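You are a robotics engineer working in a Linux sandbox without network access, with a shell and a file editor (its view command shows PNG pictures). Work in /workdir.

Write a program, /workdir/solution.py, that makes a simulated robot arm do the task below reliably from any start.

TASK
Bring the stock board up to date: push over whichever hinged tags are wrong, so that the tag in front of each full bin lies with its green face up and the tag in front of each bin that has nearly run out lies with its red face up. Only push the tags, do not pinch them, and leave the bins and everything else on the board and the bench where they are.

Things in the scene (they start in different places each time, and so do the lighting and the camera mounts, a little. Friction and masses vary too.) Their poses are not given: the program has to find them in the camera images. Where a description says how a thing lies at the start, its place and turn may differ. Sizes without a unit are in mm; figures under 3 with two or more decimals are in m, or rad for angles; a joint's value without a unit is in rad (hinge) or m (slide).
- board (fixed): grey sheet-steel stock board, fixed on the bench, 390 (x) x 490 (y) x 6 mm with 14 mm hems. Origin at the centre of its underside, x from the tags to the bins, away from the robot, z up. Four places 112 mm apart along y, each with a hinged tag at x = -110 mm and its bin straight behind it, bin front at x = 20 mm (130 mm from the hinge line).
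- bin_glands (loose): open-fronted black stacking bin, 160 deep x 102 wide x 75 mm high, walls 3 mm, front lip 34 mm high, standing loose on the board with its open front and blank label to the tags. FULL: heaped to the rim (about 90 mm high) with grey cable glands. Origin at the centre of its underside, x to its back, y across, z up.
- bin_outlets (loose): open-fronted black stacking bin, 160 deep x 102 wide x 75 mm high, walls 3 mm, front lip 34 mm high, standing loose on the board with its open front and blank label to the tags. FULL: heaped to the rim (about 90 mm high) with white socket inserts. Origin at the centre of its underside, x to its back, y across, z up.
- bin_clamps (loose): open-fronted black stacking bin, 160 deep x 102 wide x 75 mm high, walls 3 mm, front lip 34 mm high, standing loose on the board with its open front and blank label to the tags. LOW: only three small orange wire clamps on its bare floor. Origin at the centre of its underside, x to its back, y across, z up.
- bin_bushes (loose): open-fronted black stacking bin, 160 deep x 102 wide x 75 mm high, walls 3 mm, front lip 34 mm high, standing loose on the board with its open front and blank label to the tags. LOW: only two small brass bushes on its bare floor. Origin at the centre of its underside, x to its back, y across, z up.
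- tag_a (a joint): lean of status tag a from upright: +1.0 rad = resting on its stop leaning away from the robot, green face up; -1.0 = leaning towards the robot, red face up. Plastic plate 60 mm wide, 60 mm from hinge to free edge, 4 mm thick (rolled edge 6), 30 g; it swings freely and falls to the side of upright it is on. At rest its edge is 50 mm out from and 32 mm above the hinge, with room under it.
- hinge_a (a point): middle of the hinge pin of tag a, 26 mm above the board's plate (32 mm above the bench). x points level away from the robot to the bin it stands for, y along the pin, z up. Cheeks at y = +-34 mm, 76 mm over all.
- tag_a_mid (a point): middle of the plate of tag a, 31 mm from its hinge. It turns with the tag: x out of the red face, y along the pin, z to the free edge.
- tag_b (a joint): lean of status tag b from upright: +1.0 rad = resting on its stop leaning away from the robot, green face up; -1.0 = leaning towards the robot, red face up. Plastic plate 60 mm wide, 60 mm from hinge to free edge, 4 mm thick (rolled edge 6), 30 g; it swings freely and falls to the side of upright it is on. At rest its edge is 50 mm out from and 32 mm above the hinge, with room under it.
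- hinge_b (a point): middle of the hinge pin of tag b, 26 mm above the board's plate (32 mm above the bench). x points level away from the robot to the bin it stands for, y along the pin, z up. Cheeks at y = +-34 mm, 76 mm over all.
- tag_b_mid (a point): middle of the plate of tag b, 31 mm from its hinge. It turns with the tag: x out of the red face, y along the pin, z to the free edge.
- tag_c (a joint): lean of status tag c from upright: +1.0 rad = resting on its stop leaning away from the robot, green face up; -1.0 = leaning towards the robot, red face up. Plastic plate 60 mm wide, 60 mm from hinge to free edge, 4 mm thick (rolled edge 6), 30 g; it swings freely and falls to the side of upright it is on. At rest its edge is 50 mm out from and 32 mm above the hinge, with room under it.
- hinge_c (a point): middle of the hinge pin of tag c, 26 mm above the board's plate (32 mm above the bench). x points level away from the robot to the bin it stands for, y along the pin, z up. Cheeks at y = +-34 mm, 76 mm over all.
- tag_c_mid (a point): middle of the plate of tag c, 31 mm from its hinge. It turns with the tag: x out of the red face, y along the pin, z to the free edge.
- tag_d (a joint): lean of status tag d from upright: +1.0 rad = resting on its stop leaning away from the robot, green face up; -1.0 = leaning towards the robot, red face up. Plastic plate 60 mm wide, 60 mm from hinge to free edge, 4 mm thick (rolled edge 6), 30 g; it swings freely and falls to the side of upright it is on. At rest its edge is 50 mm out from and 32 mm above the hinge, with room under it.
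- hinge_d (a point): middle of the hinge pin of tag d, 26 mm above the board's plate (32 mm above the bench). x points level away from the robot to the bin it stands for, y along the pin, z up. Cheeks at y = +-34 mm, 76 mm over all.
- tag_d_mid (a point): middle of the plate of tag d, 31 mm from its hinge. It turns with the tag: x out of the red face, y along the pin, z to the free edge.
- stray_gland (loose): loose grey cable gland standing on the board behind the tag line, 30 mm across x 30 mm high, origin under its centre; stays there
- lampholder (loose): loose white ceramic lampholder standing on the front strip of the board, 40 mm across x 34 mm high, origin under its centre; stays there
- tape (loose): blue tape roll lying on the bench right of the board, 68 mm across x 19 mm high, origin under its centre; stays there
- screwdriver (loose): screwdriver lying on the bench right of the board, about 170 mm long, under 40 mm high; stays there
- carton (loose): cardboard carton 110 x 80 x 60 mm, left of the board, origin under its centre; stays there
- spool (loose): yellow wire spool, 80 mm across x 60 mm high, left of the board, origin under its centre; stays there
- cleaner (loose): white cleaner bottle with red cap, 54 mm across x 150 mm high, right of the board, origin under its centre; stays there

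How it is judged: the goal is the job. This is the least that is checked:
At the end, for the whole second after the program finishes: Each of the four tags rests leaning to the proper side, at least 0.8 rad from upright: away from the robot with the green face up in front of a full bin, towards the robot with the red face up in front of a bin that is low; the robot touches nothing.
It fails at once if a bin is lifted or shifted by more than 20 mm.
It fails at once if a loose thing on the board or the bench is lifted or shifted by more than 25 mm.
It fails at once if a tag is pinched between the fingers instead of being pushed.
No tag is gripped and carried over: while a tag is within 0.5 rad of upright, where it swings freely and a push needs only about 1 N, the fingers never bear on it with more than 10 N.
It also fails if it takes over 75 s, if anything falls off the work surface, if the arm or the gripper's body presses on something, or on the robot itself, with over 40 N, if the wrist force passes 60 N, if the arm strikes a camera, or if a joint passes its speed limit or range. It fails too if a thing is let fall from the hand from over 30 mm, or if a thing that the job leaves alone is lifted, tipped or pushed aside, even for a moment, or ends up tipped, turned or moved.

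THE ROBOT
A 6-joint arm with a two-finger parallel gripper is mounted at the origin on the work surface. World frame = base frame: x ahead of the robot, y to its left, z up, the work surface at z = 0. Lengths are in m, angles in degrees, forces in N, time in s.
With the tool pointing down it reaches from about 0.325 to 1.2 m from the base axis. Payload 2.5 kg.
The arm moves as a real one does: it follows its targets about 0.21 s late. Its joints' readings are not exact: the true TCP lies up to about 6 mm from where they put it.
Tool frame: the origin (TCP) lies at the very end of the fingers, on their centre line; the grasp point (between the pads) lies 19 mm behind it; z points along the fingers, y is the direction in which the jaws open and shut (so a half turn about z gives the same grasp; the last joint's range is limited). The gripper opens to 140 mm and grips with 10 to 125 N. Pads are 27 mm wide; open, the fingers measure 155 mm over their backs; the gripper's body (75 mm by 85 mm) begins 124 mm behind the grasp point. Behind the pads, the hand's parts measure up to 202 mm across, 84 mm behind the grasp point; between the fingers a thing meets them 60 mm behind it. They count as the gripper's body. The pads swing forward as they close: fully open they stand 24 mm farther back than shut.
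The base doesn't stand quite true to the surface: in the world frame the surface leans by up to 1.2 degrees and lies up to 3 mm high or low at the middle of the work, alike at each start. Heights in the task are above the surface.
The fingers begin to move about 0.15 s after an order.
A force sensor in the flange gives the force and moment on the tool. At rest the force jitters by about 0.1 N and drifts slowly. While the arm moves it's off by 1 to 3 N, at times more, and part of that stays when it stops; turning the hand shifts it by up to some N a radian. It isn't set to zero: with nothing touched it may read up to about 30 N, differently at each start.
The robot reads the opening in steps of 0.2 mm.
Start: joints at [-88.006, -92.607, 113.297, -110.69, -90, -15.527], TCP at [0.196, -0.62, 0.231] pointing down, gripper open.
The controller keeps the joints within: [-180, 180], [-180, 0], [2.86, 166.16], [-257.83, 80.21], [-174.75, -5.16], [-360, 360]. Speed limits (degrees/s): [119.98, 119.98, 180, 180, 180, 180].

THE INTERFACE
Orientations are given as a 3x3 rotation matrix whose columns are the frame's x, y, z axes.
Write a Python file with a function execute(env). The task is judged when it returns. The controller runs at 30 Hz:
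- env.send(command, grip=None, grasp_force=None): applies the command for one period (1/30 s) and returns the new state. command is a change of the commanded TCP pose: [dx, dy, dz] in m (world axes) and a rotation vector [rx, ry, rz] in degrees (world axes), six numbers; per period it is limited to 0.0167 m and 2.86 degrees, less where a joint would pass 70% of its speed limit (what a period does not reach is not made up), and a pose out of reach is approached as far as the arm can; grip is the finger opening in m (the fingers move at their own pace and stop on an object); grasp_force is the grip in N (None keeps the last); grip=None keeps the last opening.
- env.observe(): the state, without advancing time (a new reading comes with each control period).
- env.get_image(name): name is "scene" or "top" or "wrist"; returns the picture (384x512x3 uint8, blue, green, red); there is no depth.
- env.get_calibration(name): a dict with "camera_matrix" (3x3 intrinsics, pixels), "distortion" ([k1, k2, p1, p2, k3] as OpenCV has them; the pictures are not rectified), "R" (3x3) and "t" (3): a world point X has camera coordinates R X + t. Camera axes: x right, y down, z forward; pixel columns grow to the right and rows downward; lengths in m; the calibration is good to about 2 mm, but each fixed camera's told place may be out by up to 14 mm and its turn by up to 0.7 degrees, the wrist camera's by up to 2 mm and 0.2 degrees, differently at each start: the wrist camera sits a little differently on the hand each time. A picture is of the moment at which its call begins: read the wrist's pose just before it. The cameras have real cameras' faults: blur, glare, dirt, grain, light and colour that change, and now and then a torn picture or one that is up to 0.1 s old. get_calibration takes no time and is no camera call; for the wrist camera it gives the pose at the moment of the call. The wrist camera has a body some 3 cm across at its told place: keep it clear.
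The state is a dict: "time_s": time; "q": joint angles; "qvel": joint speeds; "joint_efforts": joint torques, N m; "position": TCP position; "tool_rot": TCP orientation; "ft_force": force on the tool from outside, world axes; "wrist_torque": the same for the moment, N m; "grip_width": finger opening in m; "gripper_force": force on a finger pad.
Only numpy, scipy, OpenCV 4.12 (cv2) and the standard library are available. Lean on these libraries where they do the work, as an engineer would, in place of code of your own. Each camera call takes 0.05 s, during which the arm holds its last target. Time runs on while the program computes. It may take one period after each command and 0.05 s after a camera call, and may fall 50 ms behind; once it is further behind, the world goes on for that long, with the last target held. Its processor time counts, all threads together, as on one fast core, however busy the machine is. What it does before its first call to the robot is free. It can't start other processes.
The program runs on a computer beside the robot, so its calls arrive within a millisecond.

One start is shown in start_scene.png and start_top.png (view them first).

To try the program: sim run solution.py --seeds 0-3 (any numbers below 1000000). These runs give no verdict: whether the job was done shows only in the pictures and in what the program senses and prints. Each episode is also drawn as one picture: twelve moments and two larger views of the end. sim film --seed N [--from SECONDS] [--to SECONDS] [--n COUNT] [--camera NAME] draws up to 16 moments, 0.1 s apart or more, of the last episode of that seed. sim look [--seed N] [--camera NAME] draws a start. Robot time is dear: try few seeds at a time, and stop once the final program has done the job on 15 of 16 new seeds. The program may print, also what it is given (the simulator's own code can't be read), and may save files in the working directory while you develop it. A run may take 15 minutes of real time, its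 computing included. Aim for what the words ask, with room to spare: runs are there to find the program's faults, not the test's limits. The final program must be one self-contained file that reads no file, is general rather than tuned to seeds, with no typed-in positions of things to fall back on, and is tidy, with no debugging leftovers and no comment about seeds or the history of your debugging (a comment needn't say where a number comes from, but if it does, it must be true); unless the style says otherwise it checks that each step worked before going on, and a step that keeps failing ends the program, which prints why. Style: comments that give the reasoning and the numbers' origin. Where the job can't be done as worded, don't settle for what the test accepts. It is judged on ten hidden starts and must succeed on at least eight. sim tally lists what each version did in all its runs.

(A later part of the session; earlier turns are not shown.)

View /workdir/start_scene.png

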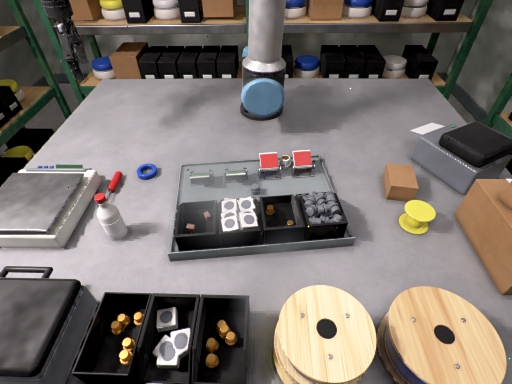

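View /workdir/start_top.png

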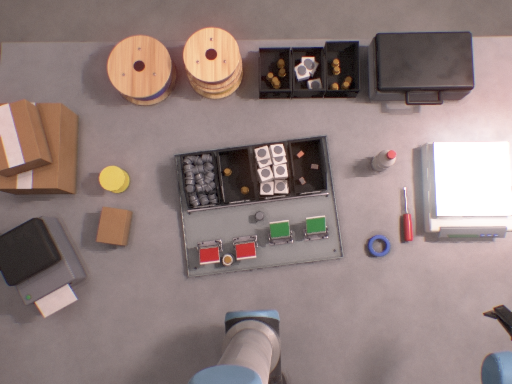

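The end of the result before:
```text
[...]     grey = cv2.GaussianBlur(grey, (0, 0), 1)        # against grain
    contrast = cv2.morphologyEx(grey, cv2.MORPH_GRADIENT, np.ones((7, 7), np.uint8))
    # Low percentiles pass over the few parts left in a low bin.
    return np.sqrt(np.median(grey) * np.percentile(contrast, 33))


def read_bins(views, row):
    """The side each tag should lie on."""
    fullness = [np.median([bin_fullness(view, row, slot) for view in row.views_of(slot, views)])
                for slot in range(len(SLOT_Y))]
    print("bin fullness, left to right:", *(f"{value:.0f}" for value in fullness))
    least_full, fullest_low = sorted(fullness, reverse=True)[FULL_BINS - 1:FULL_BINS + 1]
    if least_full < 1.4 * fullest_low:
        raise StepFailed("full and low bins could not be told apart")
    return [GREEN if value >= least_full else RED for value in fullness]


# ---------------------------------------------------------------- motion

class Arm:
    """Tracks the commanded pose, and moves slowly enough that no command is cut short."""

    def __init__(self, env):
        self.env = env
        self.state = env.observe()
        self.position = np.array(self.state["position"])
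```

```bash
cd /workdir; sim run solution.py --seeds 100-107
```

```text
seed 100: ran (26.17 s, 0.05 s of it while the program computed)
  peaks (forces smoothed over 0.04 s; joint_speed as a share of its limit): {'wrist_N': 2.18, 'joint_speed': 0.39}
  printed:
    bin fullness, left to right: 100 62 25 31
    tags 1 to 4, left to right: green red red green
    they should be: green green red red
    tag 2: push done, peak force 2.5 N
    tag 4: push done, peak force 1.8 N
    done: all four tags were seen lying on the proper side
seed 101: ran (39.46 s, 0.07 s of it while the program computed)
  peaks (forces smoothed over 0.04 s; joint_speed as a share of its limit): {'wrist_N': 2.33, 'joint_speed': 0.36}
  printed:
    bin fullness, left to right: 21 69 28 106
    tags 1 to 4, left to right: green red green red
    they should be: red green red green
    tag 1: push done, peak force 2.3 N
    tag 2: push done, peak force 1.9 N
    tag 3: push done, peak force 1.5 N
    tag 4: push done, peak force 2.4 N
    done: all four tags were seen lying on the proper side
seed 102: ran (39.48 s, 0.1 s of it while the program computed)
  peaks (forces smoothed over 0.04 s; joint_speed as a share of its limit): {'wrist_N': 2.33, 'joint_speed': 0.39}
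  printed:
    bin fullness, left to right: 40 62 19 19
    tags 1 to 4, left to right: red red green green
    they should be: green green red red
    tag 1: push done, peak force 1.7 N
    tag 2: push done, peak force 1.9 N
    tag 3: push done, peak force 2.0 N
    tag 4: push done, peak force 2.0 N
    done: all four tags were seen lying on the proper side
seed 103: ran (25.28 s, 0.1 s of it while the program computed)
  peaks (forces smoothed over 0.04 s; joint_speed as a share of its limit): {'wrist_N': 2.22, 'joint_speed': 0.41}
  printed:
    bin fullness, left to right: 77 33 110 26
    tags 1 to 4, left to right: red green green red
    they should be: green red green red
    tag 1: push done, peak force 1.9 N
    tag 2: push done, peak force 1.9 N
    done: all four tags were seen lying on the proper side
seed 104: ran (39.54 s, 0.06 s of it while the program computed)
  peaks (forces smoothed over 0.04 s; joint_speed as a share of its limit): {'wrist_N': 2.28, 'joint_speed': 0.39}
  printed:
    bin fullness, left to right: 82 11 20 68
    tags 1 to 4, left to right: red green green red
    they should be: green red red green
    tag 1: push done, peak force 2.0 N
    tag 2: push done, peak force 2.3 N
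    tag 3: push done, peak force 2.0 N
    tag 4: push done, peak force 1.9 N
    done: all four tags were seen lying on the proper side
seed 105: ran (40.32 s, 0.23 s of it while the program computed)
  peaks (forces smoothed over 0.04 s; joint_speed as a share of its limit): {'wrist_N': 2.29, 'joint_speed': 0.37}
  printed:
    bin fullness, left to right: 105 46 53 105
    tags 1 to 4, left to right: red green green red
    they should be: green red red green
    tag 1: push done, peak force 1.9 N
    tag 2: push done, peak force 2.2 N
    tag 3: push done, peak force 1.9 N
    tag 4: push done, peak force 2.5 N
    done: all four tags were seen lying on the proper side
seed 106: ran (39.4 s, 0.15 s of it while the program computed)
  peaks (forces smoothed over 0.04 s; joint_speed as a share of its limit): {'wrist_N': 2.29, 'joint_speed': 0.38}
  printed:
    bin fullness, left to right: 70 28 113 32
    tags 1 to 4, left to right: red green red green
    they should be: green red green red
    tag 1: push done, peak force 1.6 N
    tag 2: push done, peak force 1.8 N
    tag 3: push done, peak force 2.2 N
    tag 4: push done, peak force 2.1 N
    done: all four tags were seen lying on the proper side
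seed 107: ran (24.99 s, 0.11 s of it while the program computed)
  peaks (forces smoothed over 0.04 s; joint_speed as a share of its limit): {'wrist_N': 2.35, 'joint_speed': 0.4}
  printed:
    bin fullness, left to right: 13 44 17 70
    tags 1 to 4, left to right: green red red green
    they should be: red green red green
    tag 1: push done, peak force 1.6 N
    tag 2: push done, peak force 1.7 N
    done: all four tags were seen lying on the proper side
seed 100 drawn, picture: /workdir/pics/film_18_100.png
seed 101 drawn, picture: /workdir/pics/film_18_101.png
seed 102 drawn, picture: /workdir/pics/film_18_102.png
seed 103 drawn, picture: /workdir/pics/film_18_103.png
seed 104 drawn, picture: /workdir/pics/film_18_104.png
seed 105 drawn, picture: /workdir/pics/film_18_105.png
seed 106 drawn, picture: /workdir/pics/film_18_106.png
seed 107 drawn, picture: /workdir/pics/film_18_107.png
8 run
```

```bash
cd /workdir; sim run solution.py --seeds 108-115; sim tally; python3 - <<'E'
import cv2,numpy as np,glob
for n,rg in (('a',range(100,108)),('b',range(108,116))):
    L=[]
    for s in rg:
        i=cv2.imread(glob.glob(f'pics/film_*_{s}.png')[0])[675:]; i=np.hstack([i[:,:420],i[:,680:1130]]).copy(); cv2.putText(i,str(s),(330,40),0,1,(0,255,255),2); L.append(i)
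    cv2.imwrite(f'dev/{n}.png',np.vstack([np.hstack(L[j:j+2]) for j in range(0,8,2)]))
E
```

View /workdir/dev/a.png

View /workdir/dev/b.png

```text
seed 108: ran (39.27 s, 0.12 s of it while the program computed)
  peaks (forces smoothed over 0.04 s; joint_speed as a share of its limit): {'wrist_N': 2.31, 'joint_speed': 0.39}
  printed:
    bin fullness, left to right: 69 25 47 28
    tags 1 to 4, left to right: red green red green
    they should be: green red green red
    tag 1: push done, peak force 2.2 N
    tag 2: push done, peak force 1.7 N
    tag 3: push done, peak force 1.7 N
    tag 4: push done, peak force 2.1 N
    done: all four tags were seen lying on the proper side
seed 109: ran (39.82 s)
  peaks (forces smoothed over 0.04 s; joint_speed as a share of its limit): {'wrist_N': 2.19, 'joint_speed': 0.38}
  printed:
    bin fullness, left to right: 74 48 21 25
    tags 1 to 4, left to right: red red green green
    they should be: green green red red
    tag 1: push done, peak force 2.2 N
    tag 2: push done, peak force 2.4 N
    tag 3: push done, peak force 1.8 N
    tag 4: push done, peak force 2.0 N
    done: all four tags were seen lying on the proper side
seed 110: ran (26.51 s, 0.12 s of it while the program computed)
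  peaks (forces smoothed over 0.04 s; joint_speed as a share of its limit): {'wrist_N': 2.34, 'joint_speed': 0.38}
  printed:
    bin fullness, left to right: 60 43 13 17
    tags 1 to 4, left to right: green red red green
    they should be: green green red red
    tag 2: push done, peak force 1.5 N
    tag 4: push done, peak force 2.2 N
    done: all four tags were seen lying on the proper side
seed 111: ran (25.6 s, 0.08 s of it while the program computed)
  peaks (forces smoothed over 0.04 s; joint_speed as a share of its limit): {'wrist_N': 2.31, 'joint_speed': 0.4}
  printed:
    bin fullness, left to right: 35 34 106 113
    tags 1 to 4, left to right: green red red green
    they should be: red red green green
    tag 1: push done, peak force 2.0 N
    tag 3: push done, peak force 2.4 N
    done: all four tags were seen lying on the proper side
seed 112: ran (39.7 s, 0.18 s of it while the program computed)
  peaks (forces smoothed over 0.04 s; joint_speed as a share of its limit): {'wrist_N': 2.33, 'joint_speed': 0.4}
  printed:
    bin fullness, left to right: 51 14 38 13
    tags 1 to 4, left to right: red green red green
    they should be: green red green red
    tag 1: push done, peak force 2.2 N
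    tag 2: push done, peak force 2.2 N
    tag 3: push done, peak force 2.7 N
    tag 4: push done, peak force 1.8 N
    done: all four tags were seen lying on the proper side
seed 113: ran (26.44 s, 0.06 s of it while the program computed)
  peaks (forces smoothed over 0.04 s; joint_speed as a share of its limit): {'wrist_N': 2.35, 'joint_speed': 0.41}
  printed:
    bin fullness, left to right: 44 19 95 20
    tags 1 to 4, left to right: red red green green
    they should be: green red green red
    tag 1: push done, peak force 2.2 N
    tag 4: push done, peak force 1.6 N
    done: all four tags were seen lying on the proper side
seed 114: ran (39.75 s, 0.13 s of it while the program computed)
  peaks (forces smoothed over 0.04 s; joint_speed as a share of its limit): {'wrist_N': 2.3, 'joint_speed': 0.4}
  printed:
    bin fullness, left to right: 56 15 20 87
    tags 1 to 4, left to right: red green green red
    they should be: green red red green
    tag 1: push done, peak force 2.1 N
    tag 2: push done, peak force 1.6 N
    tag 3: push done, peak force 1.8 N
    tag 4: push done, peak force 2.3 N
    done: all four tags were seen lying on the proper side
seed 115: ran (39.63 s, 0.08 s of it while the program computed)
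  peaks (forces smoothed over 0.04 s; joint_speed as a share of its limit): {'wrist_N': 2.26, 'joint_speed': 0.38}
  printed:
    bin fullness, left to right: 101 44 43 92
    tags 1 to 4, left to right: red green green red
    they should be: green red red green
    tag 1: push done, peak force 1.8 N
    tag 2: push done, peak force 2.1 N
    tag 3: push done, peak force 1.4 N
    tag 4: push done, peak force 1.9 N
    done: all four tags were seen lying on the proper side
seed 108 drawn, picture: /workdir/pics/film_26_108.png
seed 109 drawn, picture: /workdir/pics/film_26_109.png
seed 110 drawn, picture: /workdir/pics/film_26_110.png
seed 111 drawn, picture: /workdir/pics/film_26_111.png
seed 112 drawn, picture: /workdir/pics/film_26_112.png
seed 113 drawn, picture: /workdir/pics/film_26_113.png
seed 114 drawn, picture: /workdir/pics/film_26_114.png
seed 115 drawn, picture: /workdir/pics/film_26_115.png
8 run
version 1, probe.py: 1 runs, on seeds 0; peak wrist force 0 N, highest fall 0 mm, largest shift of a thing to be left alone 0 mm
version 2, probe.py: 2 runs, on seeds 0-1; peak wrist force 2 N, highest fall 0 mm, largest shift of a thing to be left alone 0 mm
version 3, devrun.py: 5 runs, on seeds 0-1,8,13,27; peak wrist force 2 N, highest fall 0 mm, largest shift of a thing to be left alone 0 mm
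version 4, devrun.py: 1 runs, on seeds 1; peak wrist force 14 N, highest fall 0 mm, largest shift of a thing to be left alone 0 mm
version 5, devrun.py: 1 runs, on seeds 27; peak wrist force 2 N, highest fall 0 mm, largest shift of a thing to be left alone 0 mm
version 6, solution.py as it stands: 16 runs, on seeds 100-115; peak wrist force 2 N, highest fall 0 mm, largest shift of a thing to be left alone 0 mm
```

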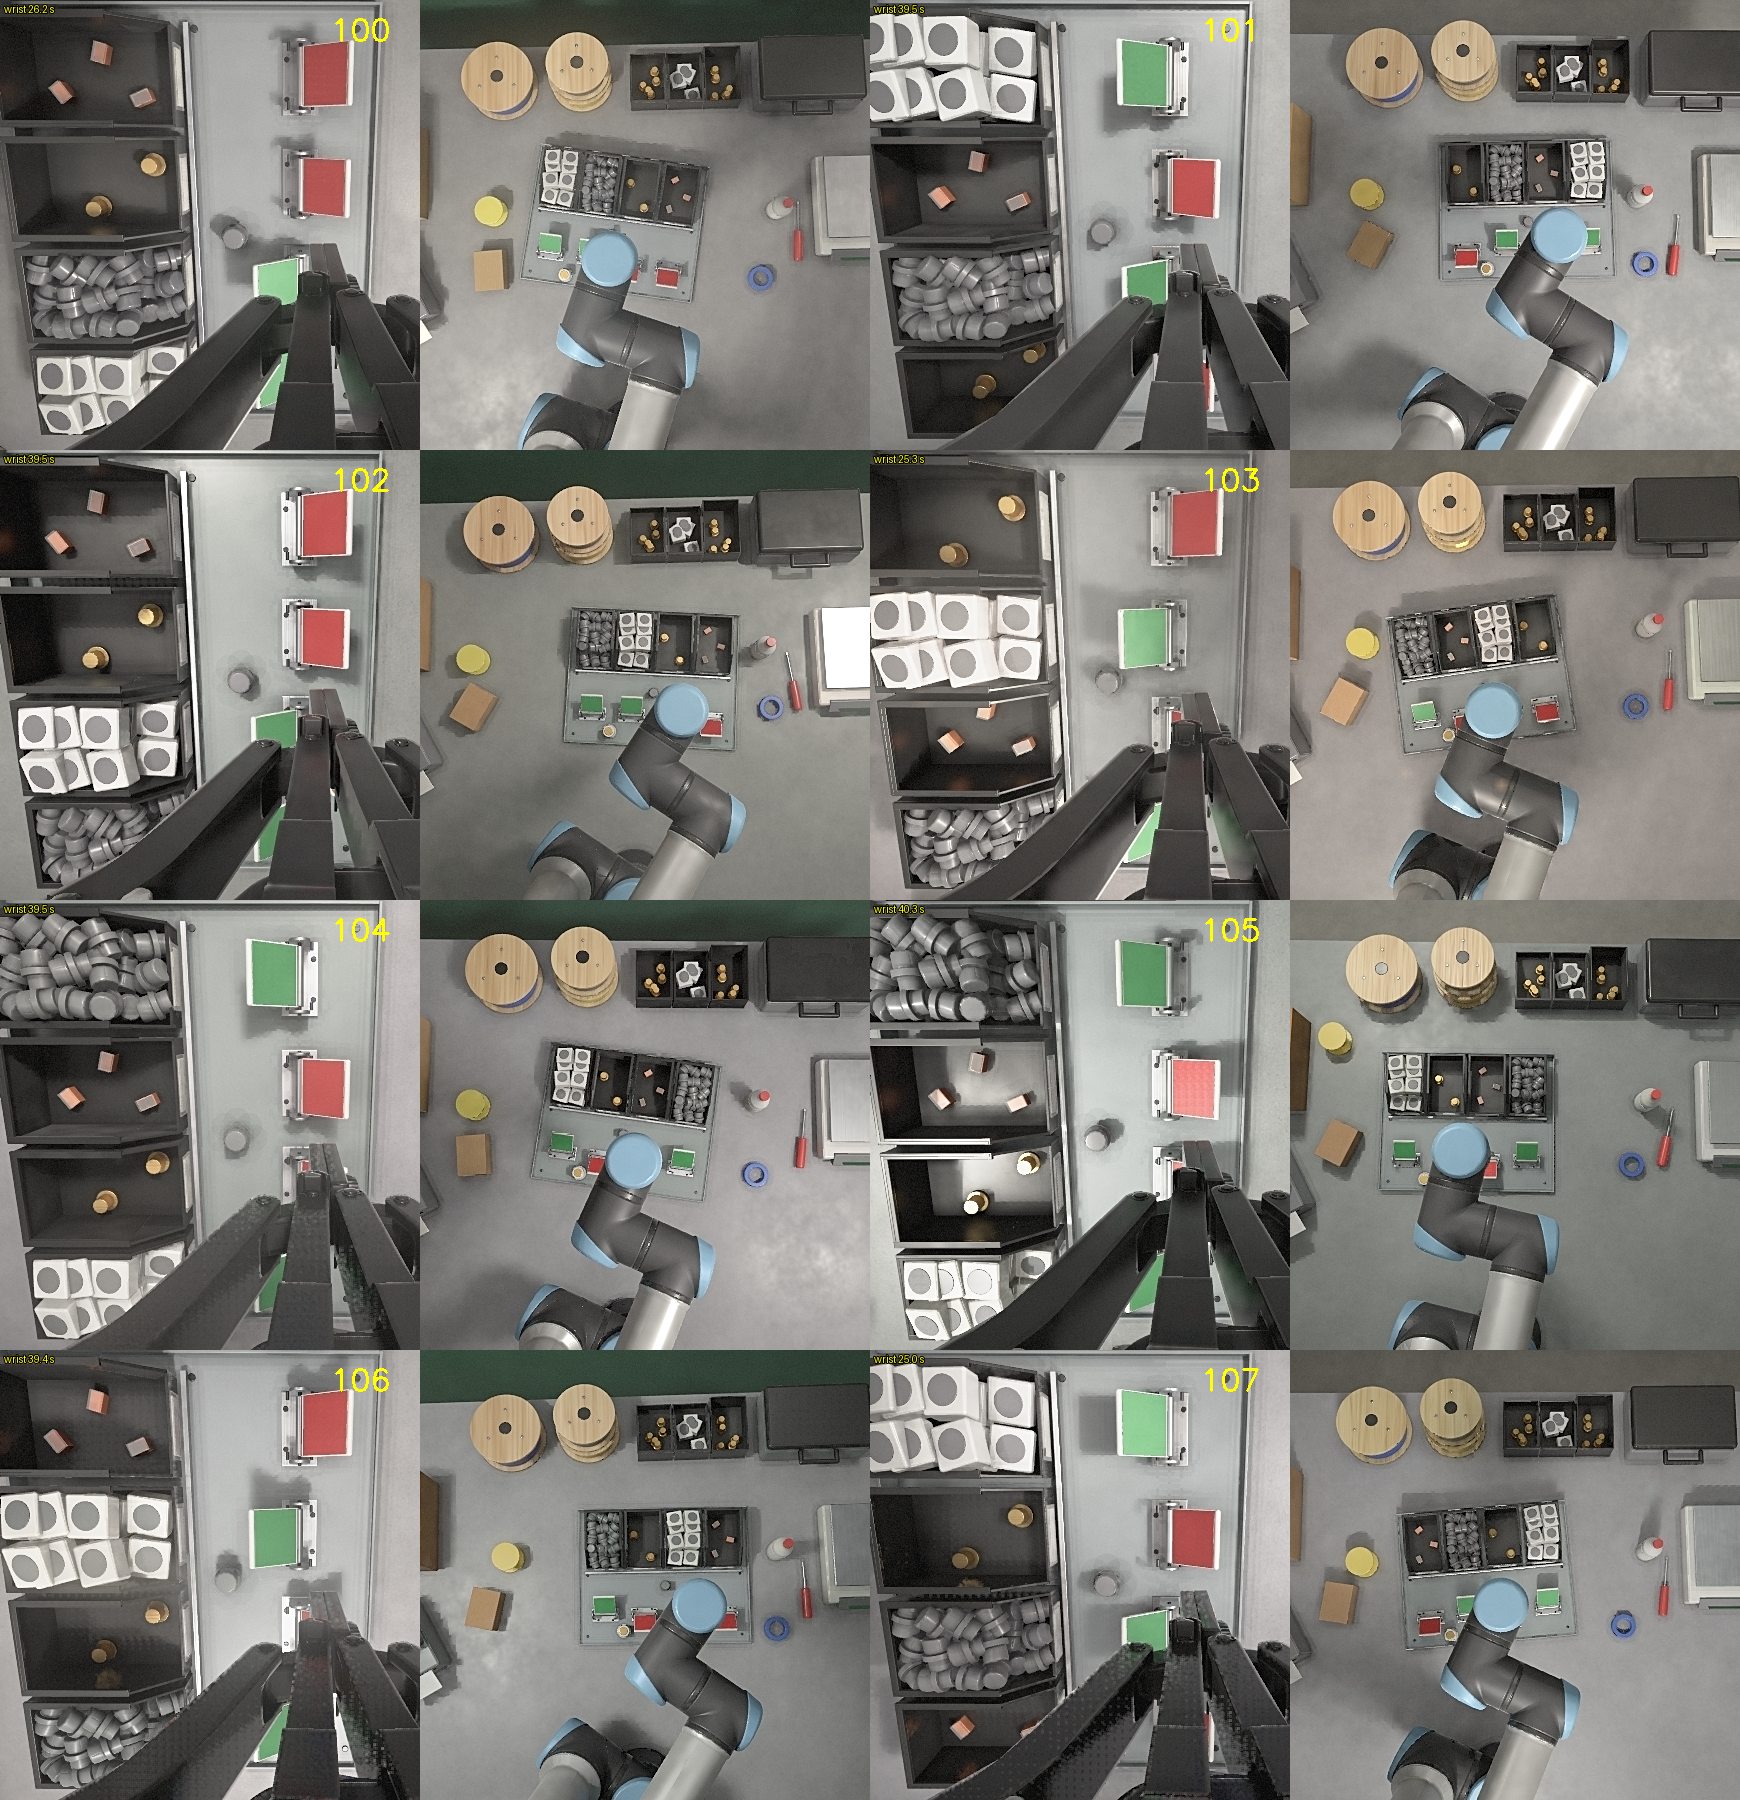

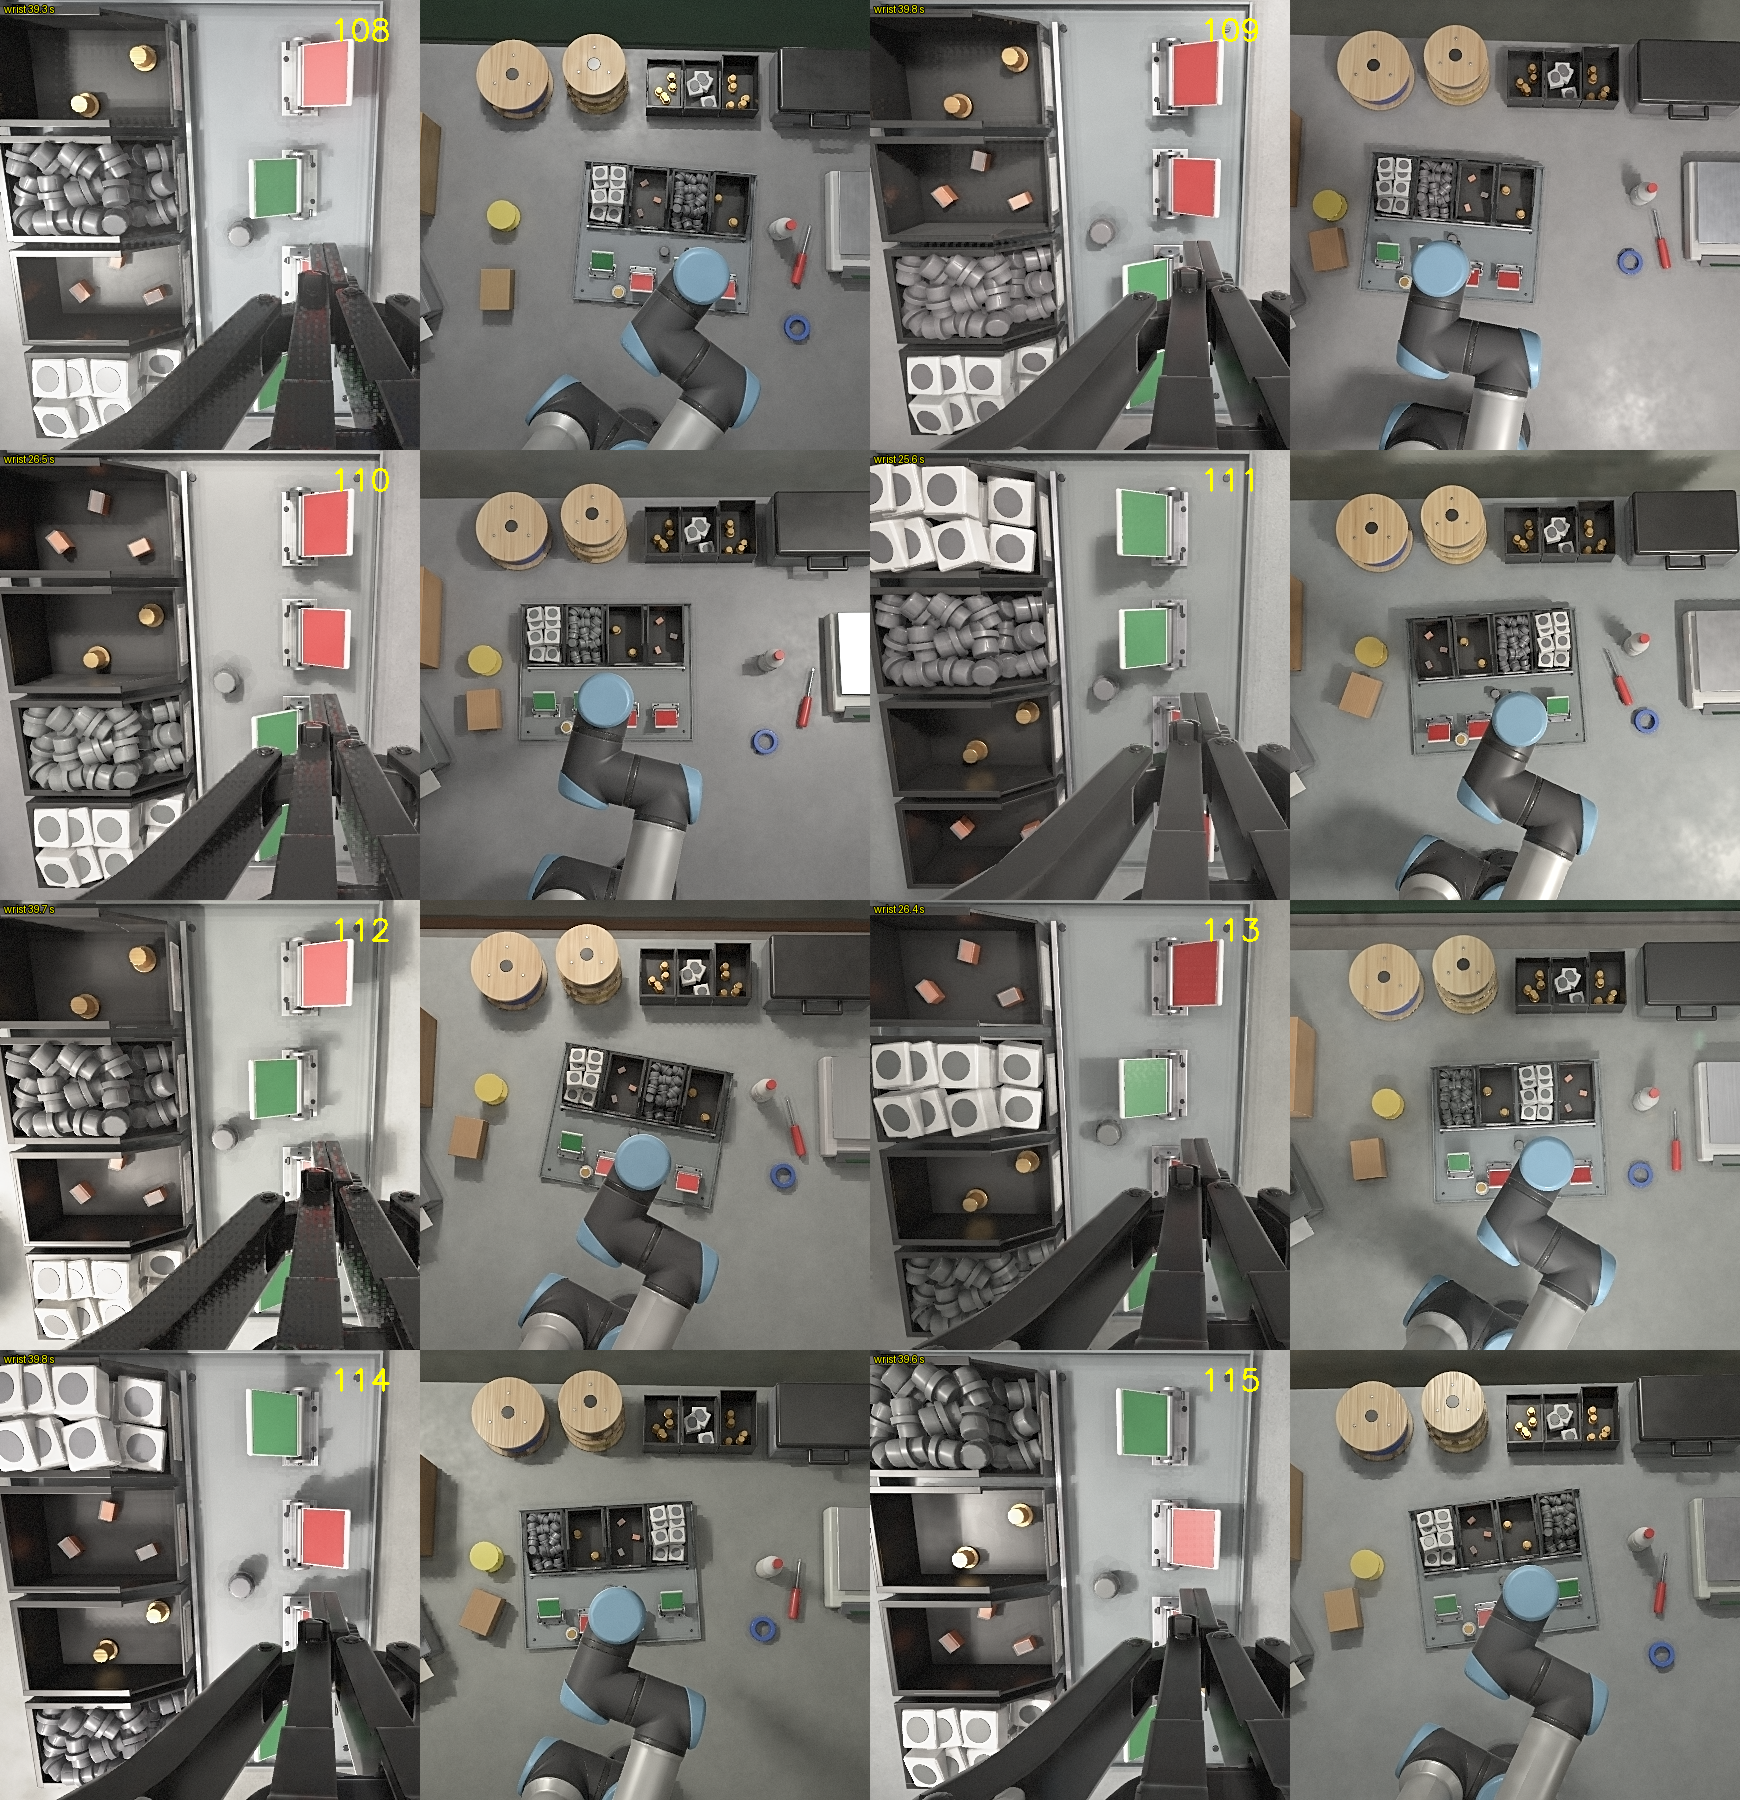

